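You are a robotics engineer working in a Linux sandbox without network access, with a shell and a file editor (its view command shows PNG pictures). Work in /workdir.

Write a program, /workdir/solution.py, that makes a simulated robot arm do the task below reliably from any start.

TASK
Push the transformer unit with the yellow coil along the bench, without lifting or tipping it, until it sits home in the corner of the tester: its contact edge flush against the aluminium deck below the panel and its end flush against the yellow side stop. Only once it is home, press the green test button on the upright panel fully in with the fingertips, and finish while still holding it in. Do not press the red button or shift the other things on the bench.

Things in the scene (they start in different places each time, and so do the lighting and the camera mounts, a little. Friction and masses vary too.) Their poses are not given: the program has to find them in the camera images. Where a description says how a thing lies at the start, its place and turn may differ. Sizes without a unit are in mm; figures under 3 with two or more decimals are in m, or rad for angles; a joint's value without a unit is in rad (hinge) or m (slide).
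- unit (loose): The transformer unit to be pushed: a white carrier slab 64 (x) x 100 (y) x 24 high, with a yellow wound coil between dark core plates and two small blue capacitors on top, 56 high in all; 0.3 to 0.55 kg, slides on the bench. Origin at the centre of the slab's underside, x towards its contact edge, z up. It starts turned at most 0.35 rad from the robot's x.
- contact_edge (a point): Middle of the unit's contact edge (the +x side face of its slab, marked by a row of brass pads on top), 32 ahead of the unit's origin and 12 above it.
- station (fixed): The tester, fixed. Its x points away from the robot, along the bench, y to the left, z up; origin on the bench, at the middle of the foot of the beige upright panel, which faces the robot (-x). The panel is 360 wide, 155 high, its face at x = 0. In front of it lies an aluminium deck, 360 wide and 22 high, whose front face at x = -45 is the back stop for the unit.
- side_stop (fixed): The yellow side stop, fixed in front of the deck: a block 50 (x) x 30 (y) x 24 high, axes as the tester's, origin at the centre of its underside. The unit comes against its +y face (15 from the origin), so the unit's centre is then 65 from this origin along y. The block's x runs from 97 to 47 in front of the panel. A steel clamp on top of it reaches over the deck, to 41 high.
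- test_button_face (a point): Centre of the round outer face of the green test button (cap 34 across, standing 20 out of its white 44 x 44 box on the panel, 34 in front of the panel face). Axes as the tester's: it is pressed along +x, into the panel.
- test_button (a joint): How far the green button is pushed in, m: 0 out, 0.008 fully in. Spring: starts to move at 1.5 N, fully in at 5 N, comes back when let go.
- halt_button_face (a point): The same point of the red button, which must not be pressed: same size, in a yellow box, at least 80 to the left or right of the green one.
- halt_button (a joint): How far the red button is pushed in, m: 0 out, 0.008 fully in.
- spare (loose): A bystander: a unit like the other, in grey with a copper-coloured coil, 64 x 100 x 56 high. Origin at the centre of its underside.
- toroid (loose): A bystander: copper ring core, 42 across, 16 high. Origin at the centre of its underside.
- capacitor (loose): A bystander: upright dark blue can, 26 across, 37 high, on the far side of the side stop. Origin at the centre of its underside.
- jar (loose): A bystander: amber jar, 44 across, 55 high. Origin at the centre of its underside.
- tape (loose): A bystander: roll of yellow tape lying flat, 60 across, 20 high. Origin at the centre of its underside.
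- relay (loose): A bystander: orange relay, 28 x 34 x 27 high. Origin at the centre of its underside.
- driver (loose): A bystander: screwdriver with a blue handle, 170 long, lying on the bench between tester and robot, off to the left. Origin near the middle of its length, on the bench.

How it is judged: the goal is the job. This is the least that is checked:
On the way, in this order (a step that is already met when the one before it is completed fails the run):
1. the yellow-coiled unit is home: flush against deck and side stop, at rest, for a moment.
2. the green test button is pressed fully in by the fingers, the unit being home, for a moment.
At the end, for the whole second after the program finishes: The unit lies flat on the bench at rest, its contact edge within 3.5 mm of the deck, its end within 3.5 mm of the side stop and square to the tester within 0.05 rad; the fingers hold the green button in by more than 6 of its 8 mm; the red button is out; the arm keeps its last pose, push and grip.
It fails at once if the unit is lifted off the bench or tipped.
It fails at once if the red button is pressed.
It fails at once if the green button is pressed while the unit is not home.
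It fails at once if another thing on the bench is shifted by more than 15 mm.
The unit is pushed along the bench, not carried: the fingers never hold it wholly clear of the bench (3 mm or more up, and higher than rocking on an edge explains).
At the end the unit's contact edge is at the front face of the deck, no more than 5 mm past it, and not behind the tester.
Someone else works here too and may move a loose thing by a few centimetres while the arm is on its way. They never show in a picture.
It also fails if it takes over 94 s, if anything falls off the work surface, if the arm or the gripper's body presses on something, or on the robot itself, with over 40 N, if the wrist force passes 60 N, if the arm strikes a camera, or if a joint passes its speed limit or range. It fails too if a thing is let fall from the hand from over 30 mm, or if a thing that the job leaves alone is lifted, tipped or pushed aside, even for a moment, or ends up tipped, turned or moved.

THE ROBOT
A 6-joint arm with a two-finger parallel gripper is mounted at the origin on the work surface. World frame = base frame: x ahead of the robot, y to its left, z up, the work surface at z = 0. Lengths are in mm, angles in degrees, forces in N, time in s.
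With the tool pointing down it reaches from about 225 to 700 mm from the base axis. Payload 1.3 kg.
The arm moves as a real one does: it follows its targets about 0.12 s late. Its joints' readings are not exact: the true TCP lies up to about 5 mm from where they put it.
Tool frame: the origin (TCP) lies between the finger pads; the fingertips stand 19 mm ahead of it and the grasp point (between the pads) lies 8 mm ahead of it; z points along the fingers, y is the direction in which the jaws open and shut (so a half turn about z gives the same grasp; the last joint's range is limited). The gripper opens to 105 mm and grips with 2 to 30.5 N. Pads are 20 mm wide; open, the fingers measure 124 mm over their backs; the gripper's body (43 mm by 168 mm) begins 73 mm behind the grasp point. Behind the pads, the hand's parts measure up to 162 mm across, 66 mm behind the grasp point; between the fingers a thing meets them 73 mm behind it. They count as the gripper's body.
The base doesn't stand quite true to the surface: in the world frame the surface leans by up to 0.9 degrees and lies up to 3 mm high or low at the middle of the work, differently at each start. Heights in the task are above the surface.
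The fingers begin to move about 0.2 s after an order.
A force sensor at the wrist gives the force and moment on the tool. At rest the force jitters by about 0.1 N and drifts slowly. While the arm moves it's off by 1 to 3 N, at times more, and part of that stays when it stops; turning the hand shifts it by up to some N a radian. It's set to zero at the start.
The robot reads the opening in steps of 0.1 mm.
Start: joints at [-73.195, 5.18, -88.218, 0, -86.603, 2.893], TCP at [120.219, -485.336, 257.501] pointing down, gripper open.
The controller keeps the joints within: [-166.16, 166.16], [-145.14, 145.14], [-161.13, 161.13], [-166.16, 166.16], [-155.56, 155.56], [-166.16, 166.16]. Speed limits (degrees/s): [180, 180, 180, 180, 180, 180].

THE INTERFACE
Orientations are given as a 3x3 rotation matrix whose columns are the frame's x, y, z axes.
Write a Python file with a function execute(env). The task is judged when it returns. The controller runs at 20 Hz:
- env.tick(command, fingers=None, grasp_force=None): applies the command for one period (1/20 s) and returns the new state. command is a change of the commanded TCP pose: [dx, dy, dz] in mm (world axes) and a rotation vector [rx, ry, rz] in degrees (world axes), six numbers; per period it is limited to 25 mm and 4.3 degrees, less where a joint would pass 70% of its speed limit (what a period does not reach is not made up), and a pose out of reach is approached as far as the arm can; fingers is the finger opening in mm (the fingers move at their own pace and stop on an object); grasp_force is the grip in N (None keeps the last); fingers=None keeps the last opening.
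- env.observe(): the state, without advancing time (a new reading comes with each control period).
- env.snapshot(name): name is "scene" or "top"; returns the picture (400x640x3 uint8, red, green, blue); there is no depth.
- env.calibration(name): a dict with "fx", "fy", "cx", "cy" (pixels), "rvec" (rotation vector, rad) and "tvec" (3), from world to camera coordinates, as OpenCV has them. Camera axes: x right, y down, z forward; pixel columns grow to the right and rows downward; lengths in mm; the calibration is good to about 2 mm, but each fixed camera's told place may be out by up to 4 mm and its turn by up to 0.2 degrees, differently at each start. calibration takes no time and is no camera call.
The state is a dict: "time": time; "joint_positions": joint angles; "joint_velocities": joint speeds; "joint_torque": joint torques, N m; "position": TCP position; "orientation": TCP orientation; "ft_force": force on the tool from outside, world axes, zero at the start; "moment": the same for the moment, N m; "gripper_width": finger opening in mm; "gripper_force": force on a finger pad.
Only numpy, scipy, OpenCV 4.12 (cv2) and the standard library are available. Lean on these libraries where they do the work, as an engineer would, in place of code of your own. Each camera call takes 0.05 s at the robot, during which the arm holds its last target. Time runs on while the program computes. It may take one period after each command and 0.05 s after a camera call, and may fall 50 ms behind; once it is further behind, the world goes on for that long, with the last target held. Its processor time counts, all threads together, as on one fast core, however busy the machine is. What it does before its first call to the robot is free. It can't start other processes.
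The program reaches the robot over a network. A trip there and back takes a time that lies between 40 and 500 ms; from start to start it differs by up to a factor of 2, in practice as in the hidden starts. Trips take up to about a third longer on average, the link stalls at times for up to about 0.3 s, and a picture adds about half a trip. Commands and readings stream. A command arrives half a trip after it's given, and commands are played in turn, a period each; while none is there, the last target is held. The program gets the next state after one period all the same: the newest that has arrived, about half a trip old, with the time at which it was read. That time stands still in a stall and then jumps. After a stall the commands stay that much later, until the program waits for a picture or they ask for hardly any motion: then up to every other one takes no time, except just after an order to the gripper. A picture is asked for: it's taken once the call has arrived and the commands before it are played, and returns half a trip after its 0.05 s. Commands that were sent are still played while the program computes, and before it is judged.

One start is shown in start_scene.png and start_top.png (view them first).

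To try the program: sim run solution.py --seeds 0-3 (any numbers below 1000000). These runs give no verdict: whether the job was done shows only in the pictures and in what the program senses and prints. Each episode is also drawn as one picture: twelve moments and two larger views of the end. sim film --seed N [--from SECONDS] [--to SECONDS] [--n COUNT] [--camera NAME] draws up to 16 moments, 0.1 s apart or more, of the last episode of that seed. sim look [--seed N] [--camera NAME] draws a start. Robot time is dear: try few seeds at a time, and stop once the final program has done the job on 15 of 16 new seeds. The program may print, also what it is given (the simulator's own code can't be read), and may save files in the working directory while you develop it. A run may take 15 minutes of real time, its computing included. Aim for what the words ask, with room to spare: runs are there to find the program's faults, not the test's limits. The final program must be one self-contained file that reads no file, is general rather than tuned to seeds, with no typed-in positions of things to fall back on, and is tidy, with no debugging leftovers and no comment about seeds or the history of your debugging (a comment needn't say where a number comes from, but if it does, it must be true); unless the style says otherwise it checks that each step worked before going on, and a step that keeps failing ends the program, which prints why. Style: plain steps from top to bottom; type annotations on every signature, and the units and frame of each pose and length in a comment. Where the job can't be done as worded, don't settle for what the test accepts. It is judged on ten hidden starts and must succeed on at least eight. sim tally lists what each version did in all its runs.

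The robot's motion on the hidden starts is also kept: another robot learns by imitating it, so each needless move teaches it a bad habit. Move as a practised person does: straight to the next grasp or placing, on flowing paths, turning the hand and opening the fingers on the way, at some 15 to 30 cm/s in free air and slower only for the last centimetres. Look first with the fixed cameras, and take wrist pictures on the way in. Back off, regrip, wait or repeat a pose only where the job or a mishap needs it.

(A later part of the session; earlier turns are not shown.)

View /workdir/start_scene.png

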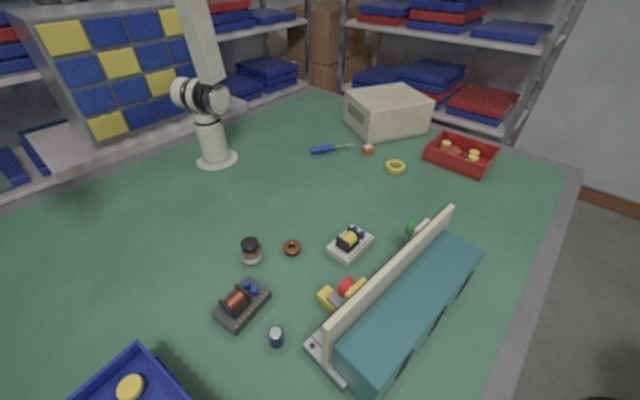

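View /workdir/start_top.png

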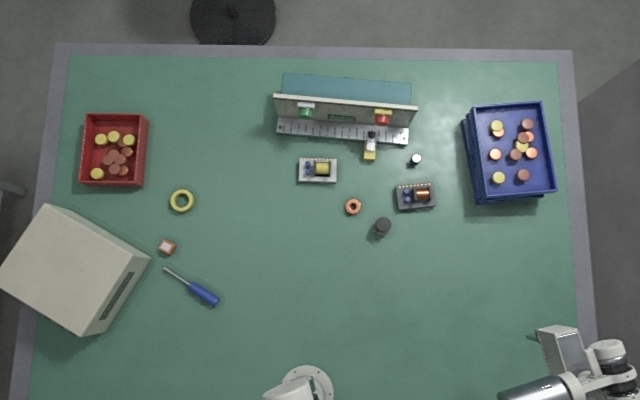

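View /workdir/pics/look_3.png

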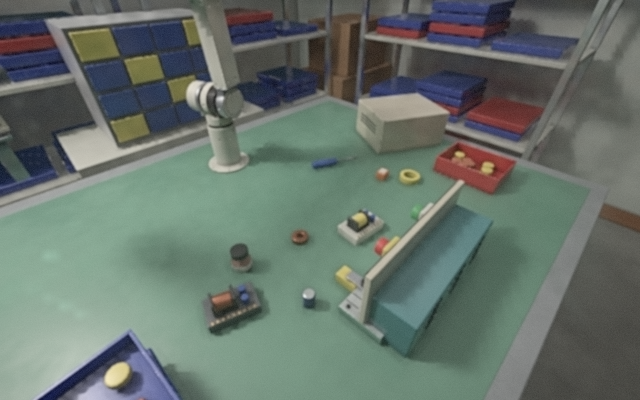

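```bash
cd /workdir; cat > v3.py <<'E'
import pickle,cv2,numpy as np,glob
D=[pickle.load(open(f,'rb')) for f in sorted(glob.glob('data/*.pkl'))]
T=[]
for k in (3,7,6,2):
    im=D[k]['top'][0][60:260,150:470].astype('f4')
    f=(im[...,1]-im[...,0])/(im[...,1]+10)
    g=np.clip(200-f*500,0,255).astype('u1')
    T.append(np.hstack([cv2.resize(x,None,fx=3,fy=3,interpolation=cv2.INTER_CUBIC) for x in (im[...,::-1].astype('u1'),cv2.cvtColor(g,8))]))
cv2.imwrite('a.png',np.vstack(T[:3]))
for k,pts in {3:[(358,87),(324,114),(386,112),(396,148),(263,183),(255,192),(350,130),(300,200),(200,90),(350,99),(200,180),(251,178)],7:[(358,87),(388,147),(320,138),(379,182),(245,173),(300,75)]}.items():
    h=cv2.cvtColor(D[k]['top'][0],cv2.COLOR_RGB2HSV)
    for u,v in pts: print(k,u,v,D[k]['top'][0][v,u],h[v,u])
E
python3 v3.py
```

View /workdir/a.png

```text
3 358 87 [102 149 155] [ 93  87 155]
3 324 114 [102 156 116] [ 68  88 156]
3 386 112 [181  97  97] [  0 118 181]
3 396 148 [207 184 117] [ 22 111 207]
3 263 183 [214 194 122] [ 23 110 214]
3 255 192 [222 228 224] [ 70   7 228]
3 350 130 [105 108 108] [ 90   7 108]
3 300 200 [124 162 146] [ 77  60 162]
3 200 90 [191 218 209] [ 80  32 218]
3 350 99 [212 214 205] [ 37  11 214]
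3 200 180 [135 161 147] [ 74  41 161]
3 251 178 [ 84  93 119] [112  75 119]
7 358 87 [157 192 179] [ 79  46 192]
7 388 147 [123 183 139] [ 68  84 183]
7 320 138 [204 110 111] [  0 118 204]
7 379 182 [148 140  93] [ 26  95 148]
7 245 173 [229 220 145] [ 27  94 229]
7 300 75 [224 237 234] [ 83  14 237]
```

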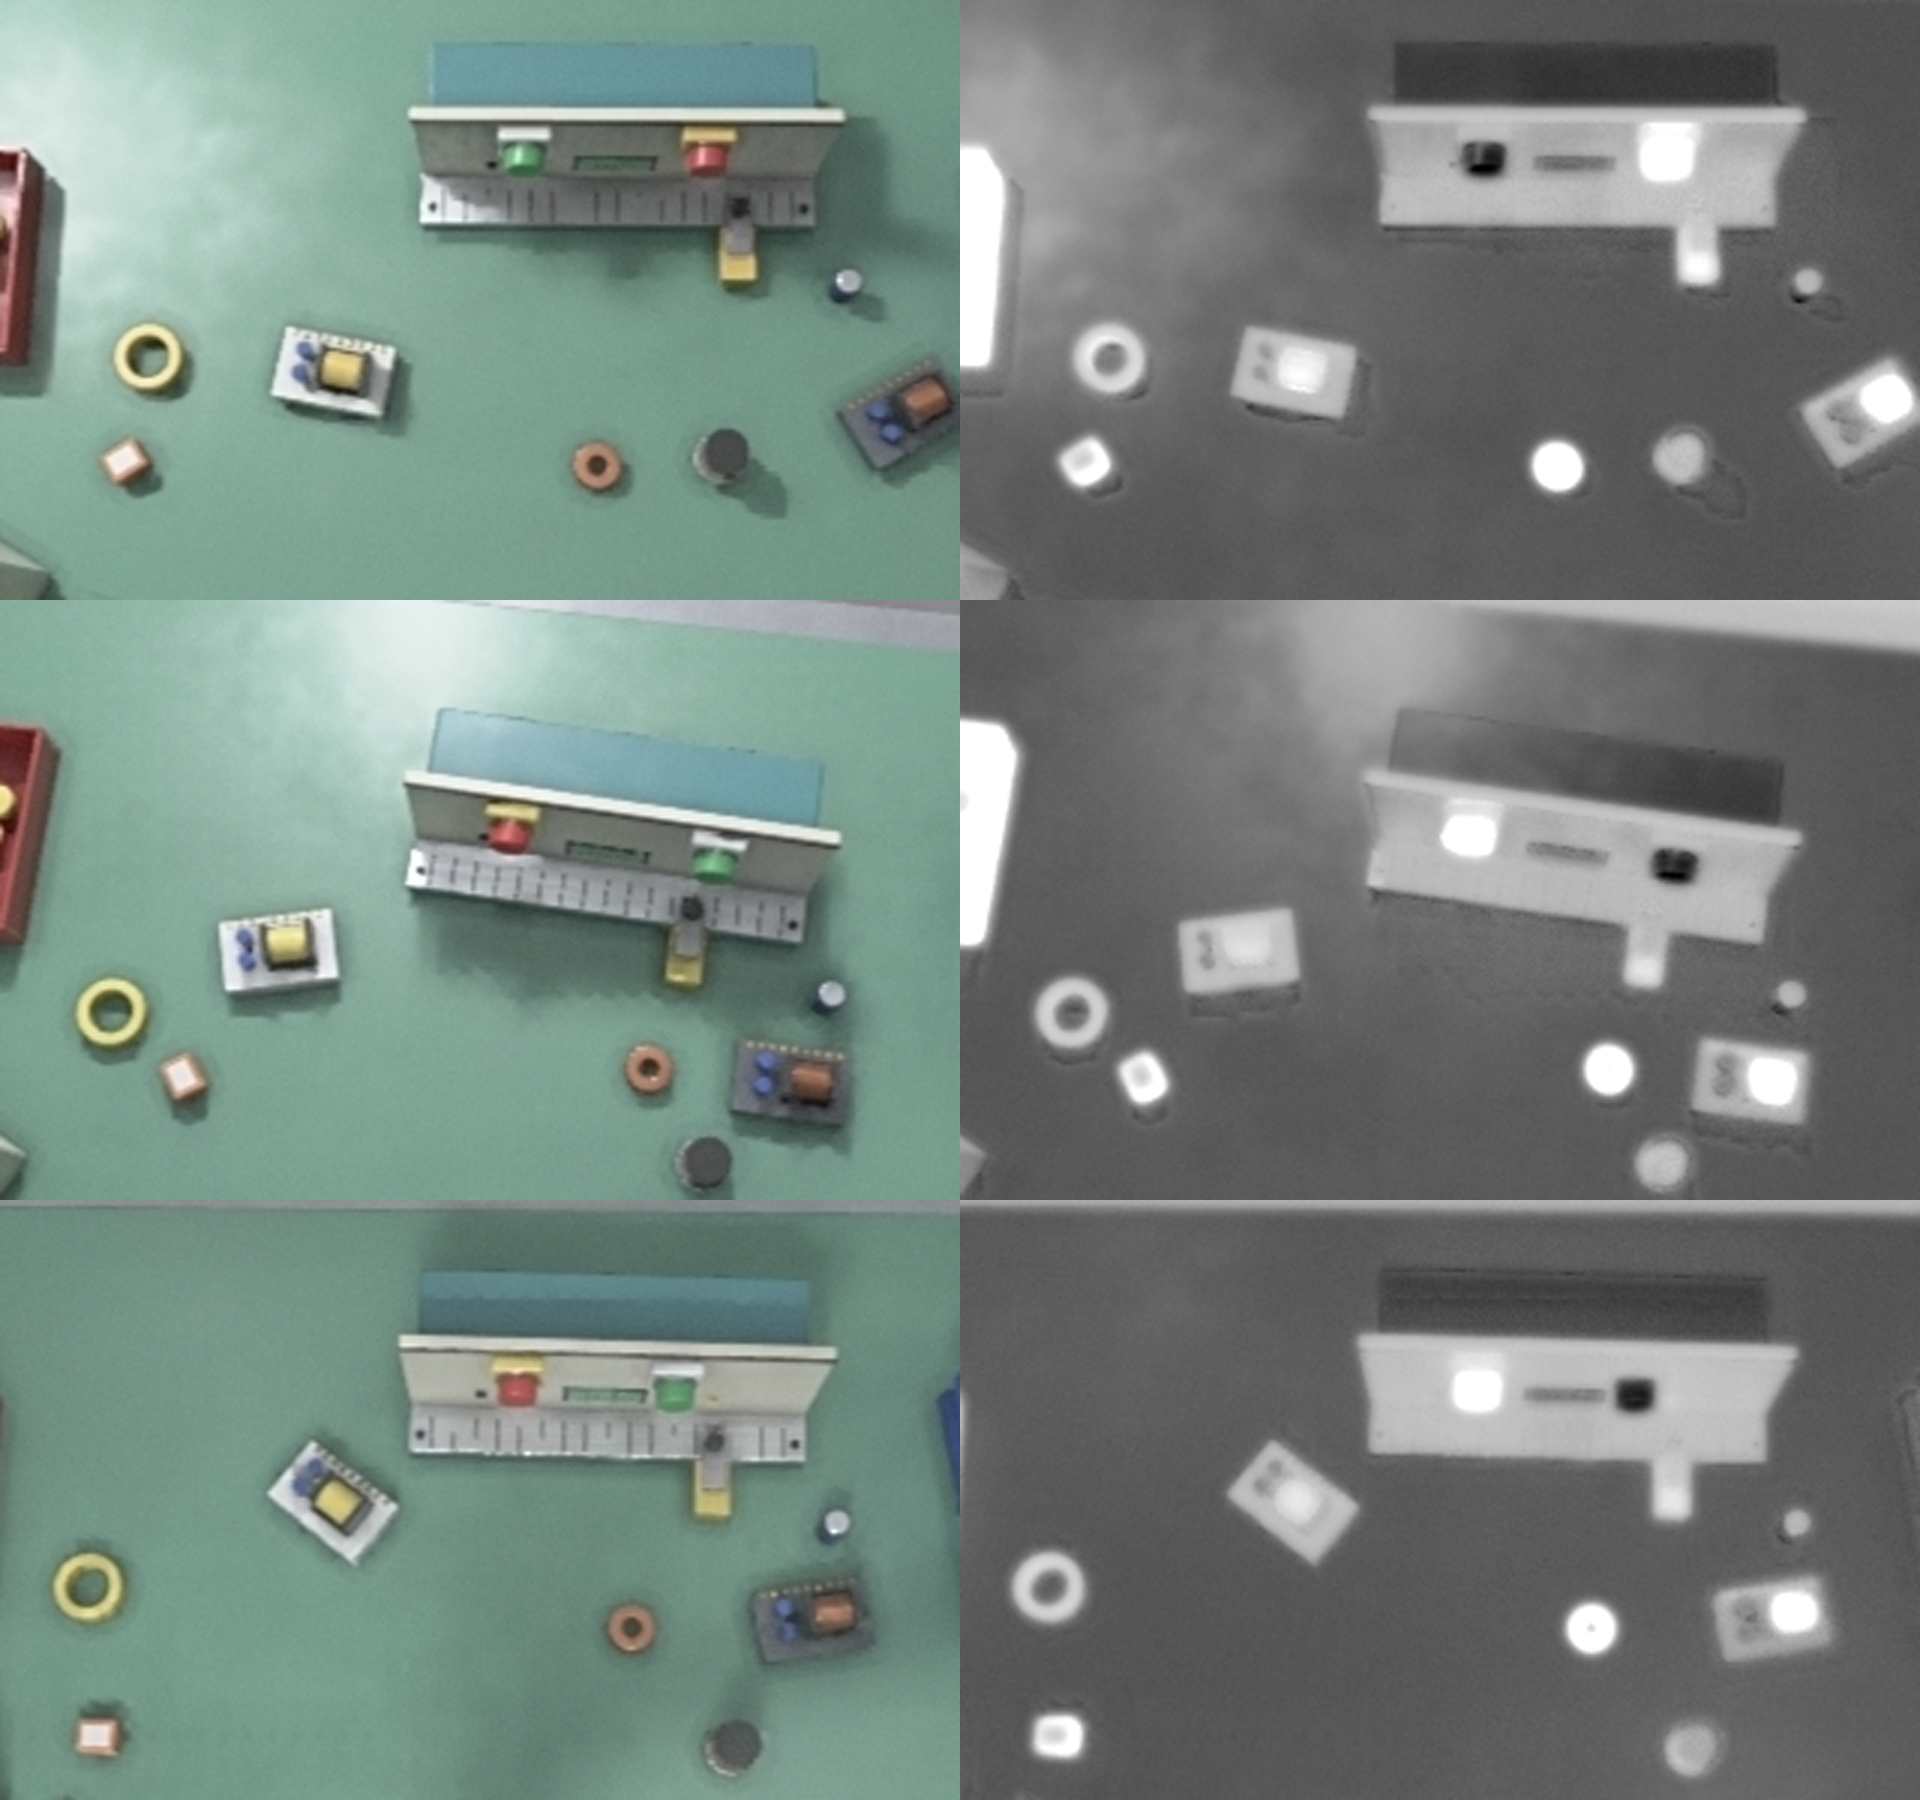

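```bash
cd /workdir; cat > vis.py <<'E'
from __future__ import annotations
from dataclasses import dataclass
from typing import Any
import cv2, numpy as np
from scipy.ndimage import map_coordinates
from scipy.optimize import least_squares
from scipy.spatial.transform import Rotation
Array=np.ndarray
def box(x0,x1,y0,y1,z0,z1):
    return np.array([[x,y,z] for x in(x0,x1) for y in(y0,y1) for z in(z0,z1)],float)
SLAB=box(-32,32,-50,50,0,24)
DECK=box(-45,0,-180,180,0,22)
PANEL=box(0,12,-180,180,0,155)
STOP=box(-25,25,-15,15,0,24)
def place(pose,pts):
    pose=np.asarray(pose,float)
    x,y,a=(pose[...,i,None] for i in range(3))
    c,s=np.cos(a),np.sin(a)
    out=np.empty(pose.shape[:-1]+pts.shape)
    out[...,0]=x+c*pts[:,0]-s*pts[:,1]; out[...,1]=y+s*pts[:,0]+c*pts[:,1]; out[...,2:]=pts[:,2:]
    return out
def relative(frame,pose):
    c,s=np.cos(frame[2]),np.sin(frame[2]);d=pose-frame
    return np.array([c*d[0]+s*d[1],-s*d[0]+c*d[1],d[2]])
class View:
    def __init__(self,rgb,cal):
        K=np.array([[cal['fx'],0,cal['cx']],[0,cal['fy'],cal['cy']],[0,0,1]])
        self.P=K@np.column_stack([cv2.Rodrigues(np.asarray(cal['rvec'],float))[0],cal['tvec']])
        self.rgb=rgb
        f=cv2.GaussianBlur(rgb.astype('f4'),(0,0),0.6)
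        self.green=np.clip((f[...,1]-f[...,0])/(f[...,1]+10),0,0.3)
        self.hsv=cv2.cvtColor(f/255,cv2.COLOR_RGB2HSV)
    def pixel(self,p):
        q=p@self.P[:,:3].T+self.P[:,3]; return q[...,:2]/q[...,2:]
    def point(self,uv,z):
        H=np.column_stack([self.P[:,:2],self.P[:,2]*z+self.P[:,3]])
        q=cv2.perspectiveTransform(np.asarray(uv,float).reshape(-1,1,2),np.linalg.inv(H))
        return q.reshape(np.shape(uv))
    def greenness(self,uv):
        return map_coordinates(self.green,[uv[...,1],uv[...,0]],order=1,mode='nearest')
    def blobs(self,hue,spread,sat,amin,amax):
        h,s,v=cv2.split(self.hsv)
        m=(abs((h-hue+180)%360-180)<spread)&(s>sat)&(v>0.2)
        n,lab,st,c=cv2.connectedComponentsWithStats(m.astype('u1'))
        k=(st[:,4]>=amin)&(st[:,4]<=amax);k[0]=False
        return c[k]
def outline(view,boxes,pose,spacing=2.5):
    px=[view.pixel(place(pose,b)).astype('f4') for b in boxes]
    hulls=[cv2.convexHull(p,returnPoints=False)[:,0] for p in px]
    pts,nor=[],[]
    for i,(b,p,h) in enumerate(zip(boxes,px,hulls)):
        for a,c in zip(h,np.roll(h,-1)):
            d=p[c]-p[a];L=np.hypot(*d)
            if L<6: continue
            n=np.array([d[1],-d[0]])/L
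            for t in np.arange(2.5,L-2,spacing)/L:
                q=p[a]+t*d+2*n
                if all(cv2.pointPolygonTest(px[j][hulls[j]],(float(q[0]),float(q[1])),False)<0 for j in range(len(boxes))):
                    pts.append(b[a]+t*(b[c]-b[a]));nor.append(n)
    return np.array(pts),np.array(nor)
def fit(view,boxes,pose,reaches=(5,2.5),dbg=None):
    pose=np.array(pose,float)
    for reach in reaches:
        pts,nor=outline(view,boxes,pose)
        off=np.arange(-reach,reach+.01,.25)
        uv=view.pixel(place(pose,pts))
        line=uv[:,None]+off[None,:,None]*nor[:,None]
        step=view.greenness(line+nor[:,None])-view.greenness(line-nor[:,None])
        peak=step.max(1)
        w=np.clip(step-0.6*peak[:,None],0,None)+1e-9
        edge=uv+((w@off)/w.sum(1))[:,None]*nor
        ok=peak>0.04
        if ok.sum()<8: return pose,0
        def res(q): return ((view.pixel(place(q[:3],pts[ok]))-edge[ok])*nor[ok]).sum(1)+q[3]
        r=least_squares(lambda q:np.append(res(q),2*q[3]),np.append(pose,0),loss='cauchy',f_scale=0.5,x_scale=[1,1,.01,.4])
        pose=r.x[:3]
    if dbg is not None: dbg.append((edge[ok],r.x[3],np.median(abs(res(r.x)))))
    return pose,(abs(res(r.x))<0.8).sum()/len(pts)
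def best(view,poses,inside,outside):
    sc=np.clip(view.greenness(view.pixel(place(poses,outside)))-view.greenness(view.pixel(place(poses,inside))),-.1,.12).mean(1)
    return poses[sc.argmax()],sc.max()
def ring(x0,x1,y0,y1,z,n=6):
    t=(np.arange(n)+.5)/n
    return np.array([p for s in t for p in([x0,y0+s*(y1-y0),z],[x1,y0+s*(y1-y0),z],[x0+s*(x1-x0),y0,z],[x0+s*(x1-x0),y1,z])])
def around(xy,dx,dy,yaws):
    a,b,t=(g.ravel() for g in np.meshgrid(dx,dy,yaws))
    return np.column_stack([xy[0]+a*np.cos(t)-b*np.sin(t),xy[1]+a*np.sin(t)+b*np.cos(t),t])
def find_station(view,dbg=None):
    poses=np.vstack([around(view.point(c,115),[15,24,33],np.arange(-150,151,10),np.arange(-.5,.51,.04)) for c in view.blobs(0,12,.35,50,300)])
    p,s=best(view,poses,ring(-38,20,-170,170,22,4)+0,ring(-60,90,-205,205,22,4))
    return fit(view,[DECK,PANEL],p,(10,5,2.5),dbg)
def find_unit(view,dbg=None):
    blue=view.blobs(222,18,.3,8,150);ye=view.blobs(52,14,.28,30,260)
    ye=[c for c in ye if len(blue) and np.linalg.norm(blue-c,axis=1).min()<20]
    poses=np.vstack([around(view.point(c,50),[-5,0,5],[0,5,10],np.arange(-1.5,1.51,.1)) for c in ye])
    p,s=best(view,poses,ring(-26,26,-44,44,24),ring(-42,40,-58,58,24))
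    return fit(view,[SLAB],p,dbg=dbg)
E
cat > t1.py <<'E'
from vis import *
import pickle,glob,time
T=[]
for k,f in enumerate(sorted(glob.glob('data/*.pkl'))):
    d=pickle.load(open(f,'rb'));t=time.process_time()
    v=View(d['top'][0],d['cal_top']);g=[]
    s,q=find_station(v,g);t1=time.process_time();u,qu=find_unit(v,g);t2=time.process_time()
    w=View(d['scene'][0],d['cal_scene']);g2=[]
    u2,q2=fit(w,[SLAB],u,dbg=g2)
    print(k,s.round(2),round(q,2),'unit',u.round(2),round(qu,2),'rel',relative(s,u).round(2),'scene',(u2-u).round(2),round(q2,2),[(round(a[1],2),round(a[2],2)) for a in g] and '',round(t1-t,2),round(t2-t1,2))
    im=cv2.resize(v.rgb[40:280,170:490,::-1],None,fx=2,fy=2)
    for a in g:
        for p in a[0]: cv2.circle(im,tuple(((p-[170,40])*2+.5).round().astype(int)),1,(0,0,255),-1)
    T.append(im)
cv2.imwrite('a.png',np.vstack([np.hstack(T[i:i+3]) for i in range(0,12,3)]))
E
OMP_NUM_THREADS=1 python3 t1.py
```

View /workdir/a.png

```text
0 [ 6.3845e+02  8.4990e+01 -8.0000e-02] 0.87 unit [4.5301e+02 1.7073e+02 4.5000e-01] 0.82 rel [-191.77   70.47    0.53] scene [-14.37   5.18   0.  ] 0.67  0.04 0.02
1 [ 6.1426e+02 -7.6500e+01  7.0000e-02] 0.92 unit [4.4196e+02 2.0235e+02 2.7000e-01] 1.0 rel [-1.5195e+02  2.9044e+02  2.0000e-01] scene [ 1.57 -6.53  0.  ] 0.77  0.04 0.02
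2 [ 6.7002e+02 -8.6680e+01 -7.0000e-02] 0.87 unit [4.2954e+02 1.8865e+02 2.5000e-01] 1.0 rel [-259.52  257.47    0.32] scene [-9.82  2.81  0.01] 0.81  0.03 0.02
Traceback (most recent call last):
  File "/workdir/t1.py", line 7, in <module>
    s,q=find_station(v,g);t1=time.process_time();u,qu=find_unit(v,g);t2=time.process_time()
                                                      ~~~~~~~~~^^^^^
  File "/workdir/vis.py", line 95, in find_unit
    poses=np.vstack([around(view.point(c,50),[-5,0,5],[0,5,10],np.arange(-1.5,1.51,.1)) for c in ye])
ValueError: need at least one array to concatenate
```

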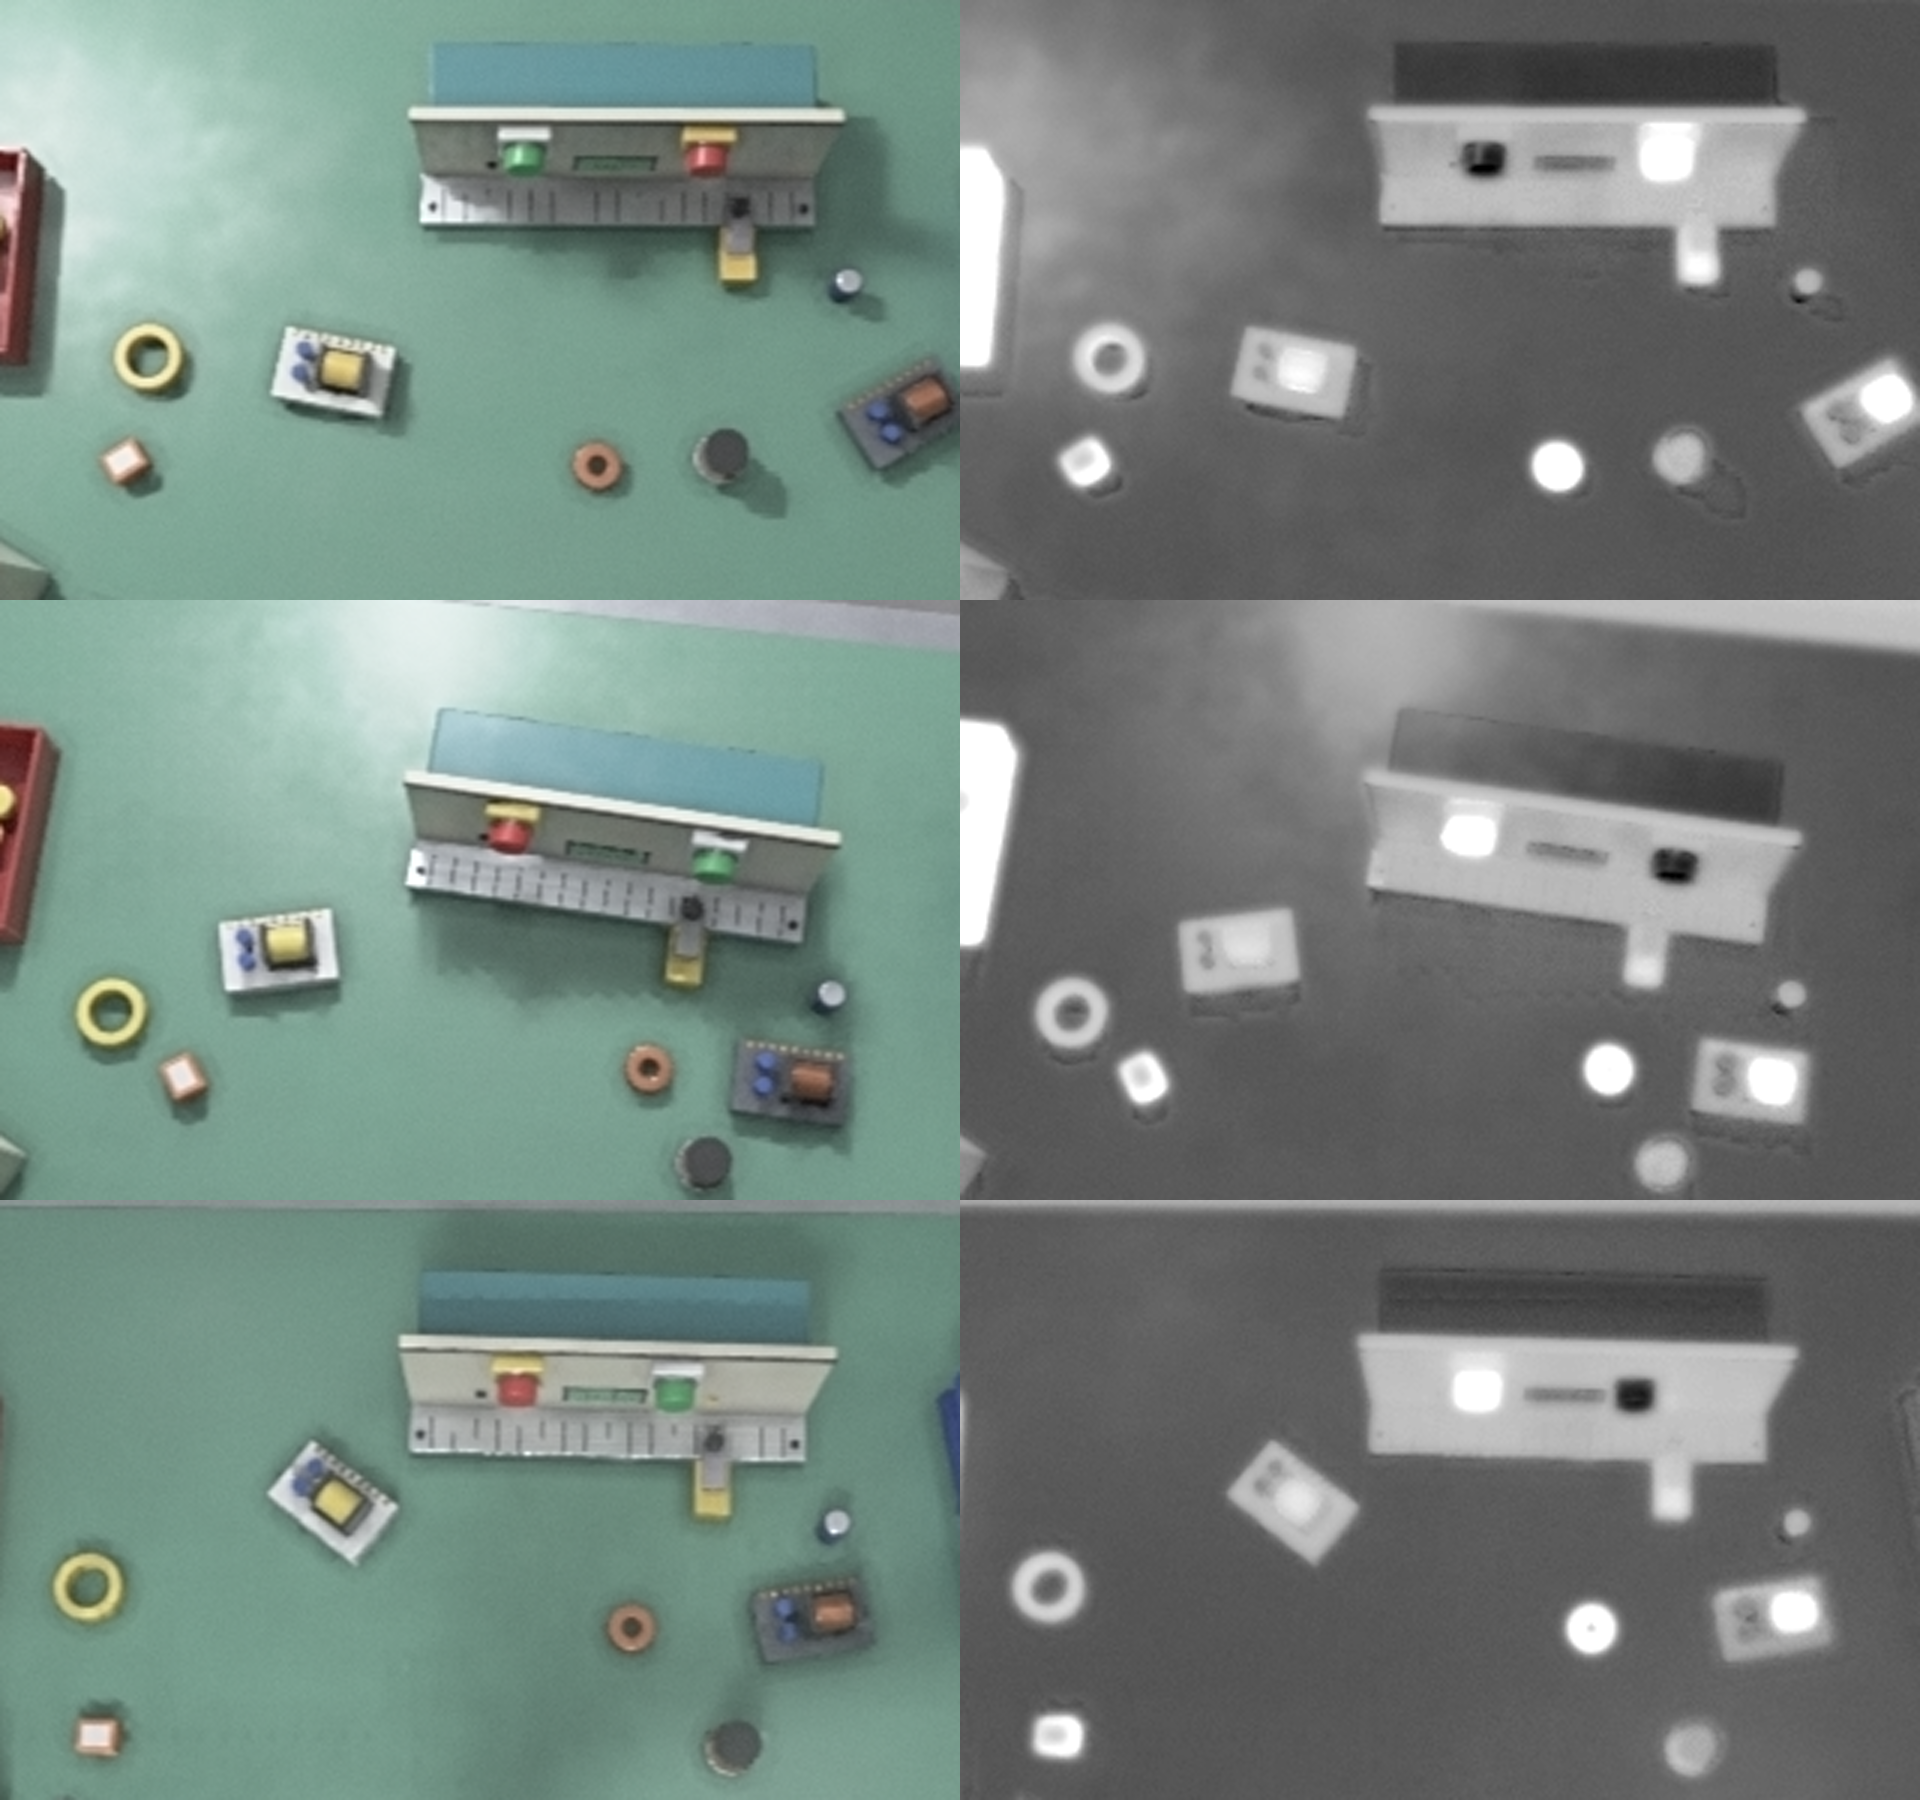

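```bash
cd /workdir; python3 - <<'E'
s=open('vis.py').read()
s=s[:s.index('def find_unit')]+'''def find_unit(view,dbg=None):
    ye=view.blobs(52,14,.25,30,260)
    poses=np.vstack([around(view.point(c,50),[-4,4],[2,10],np.arange(-1.5,1.51,.15)) for c in ye])
    inside=ring(-26,26,-44,44,24)
    uv=view.pixel(place(poses,inside))
    white=np.median(map_coordinates(view.rgb.min(2),[uv[...,1],uv[...,0]],order=0),axis=1)>140
    p,s=best(view,poses[white],inside,ring(-42,40,-58,58,24))
    return fit(view,[SLAB],p,dbg=dbg)
'''
open('vis.py','w').write(s)
E
sed -i '2a np.set_printoptions(suppress=True,linewidth=200)' t1.py; OMP_NUM_THREADS=1 python3 t1.py
```

View /workdir/a.png

```text
0 [638.45  84.99  -0.08] 0.87 unit [453.01 170.73   0.45] 0.82 rel [-191.76   70.47    0.53] scene [-14.37   5.18   0.  ] 0.67  0.04 0.02
1 [614.26 -76.5    0.07] 0.92 unit [441.96 202.35   0.27] 1.0 rel [-151.95  290.45    0.2 ] scene [ 1.56 -6.53  0.  ] 0.77  0.03 0.02
2 [670.02 -86.68  -0.07] 0.87 unit [429.54 188.66   0.25] 1.0 rel [-259.52  257.47    0.32] scene [-9.82  2.81  0.01] 0.81  0.03 0.02
3 [712.58 -90.33   0.01] 0.86 unit [522.26 168.75  -0.17] 1.0 rel [-186.97  261.52   -0.19] scene [-3.08  3.32  0.02] 0.78  0.03 0.02
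4 [ 699.76 -104.95   -0.07] 0.86 unit [600.4  207.18   0.05] 1.0 rel [-121.14  304.34    0.12] scene [-8.67  2.35 -0.  ] 0.86  0.03 0.02
5 [674.37 118.65  -0.04] 0.86 unit [436.06 268.13  -0.08] 1.0 rel [-244.25  139.56   -0.04] scene [-11.25   7.06   0.05] 0.67  0.03 0.02
6 [ 706.28 -108.95   -0.02] 0.87 unit [615.71 142.13  -0.66] 1.0 rel [-95.85 249.11  -0.64] scene [-1.36  6.06 -0.01] 0.48  0.04 0.02
7 [653.77 -72.71  -0.05] 0.87 unit [543.08 221.33   0.24] 1.0 rel [-124.48  288.48    0.29] scene [-9.57 10.   -0.02] 0.61  0.03 0.02
8 [691.49  28.48   0.04] 0.86 unit [536.27  59.45  -0.07] 1.0 rel [-153.69   37.87   -0.11] scene [ 2.51  0.3  -0.01] 0.98  0.03 0.02
9 [715.06  22.45   0.05] 0.87 unit [583.09 102.05  -0.22] 1.0 rel [-128.23   85.5    -0.27] scene [-10.93   2.13  -0.02] 0.48  0.03 0.02
10 [714.24 -86.26  -0.06] 0.87 unit [582.96  81.92  -0.21] 1.0 rel [-141.11  160.02   -0.15] scene [-0.94  8.03 -0.01] 0.74  0.03 0.02
11 [636.46 -96.16  -0.07] 0.87 unit [438.31 275.66   0.24] 1.0 rel [-224.78  356.35    0.31] scene [ 2.25 -5.12 -0.  ] 0.87  0.04 0.02
```

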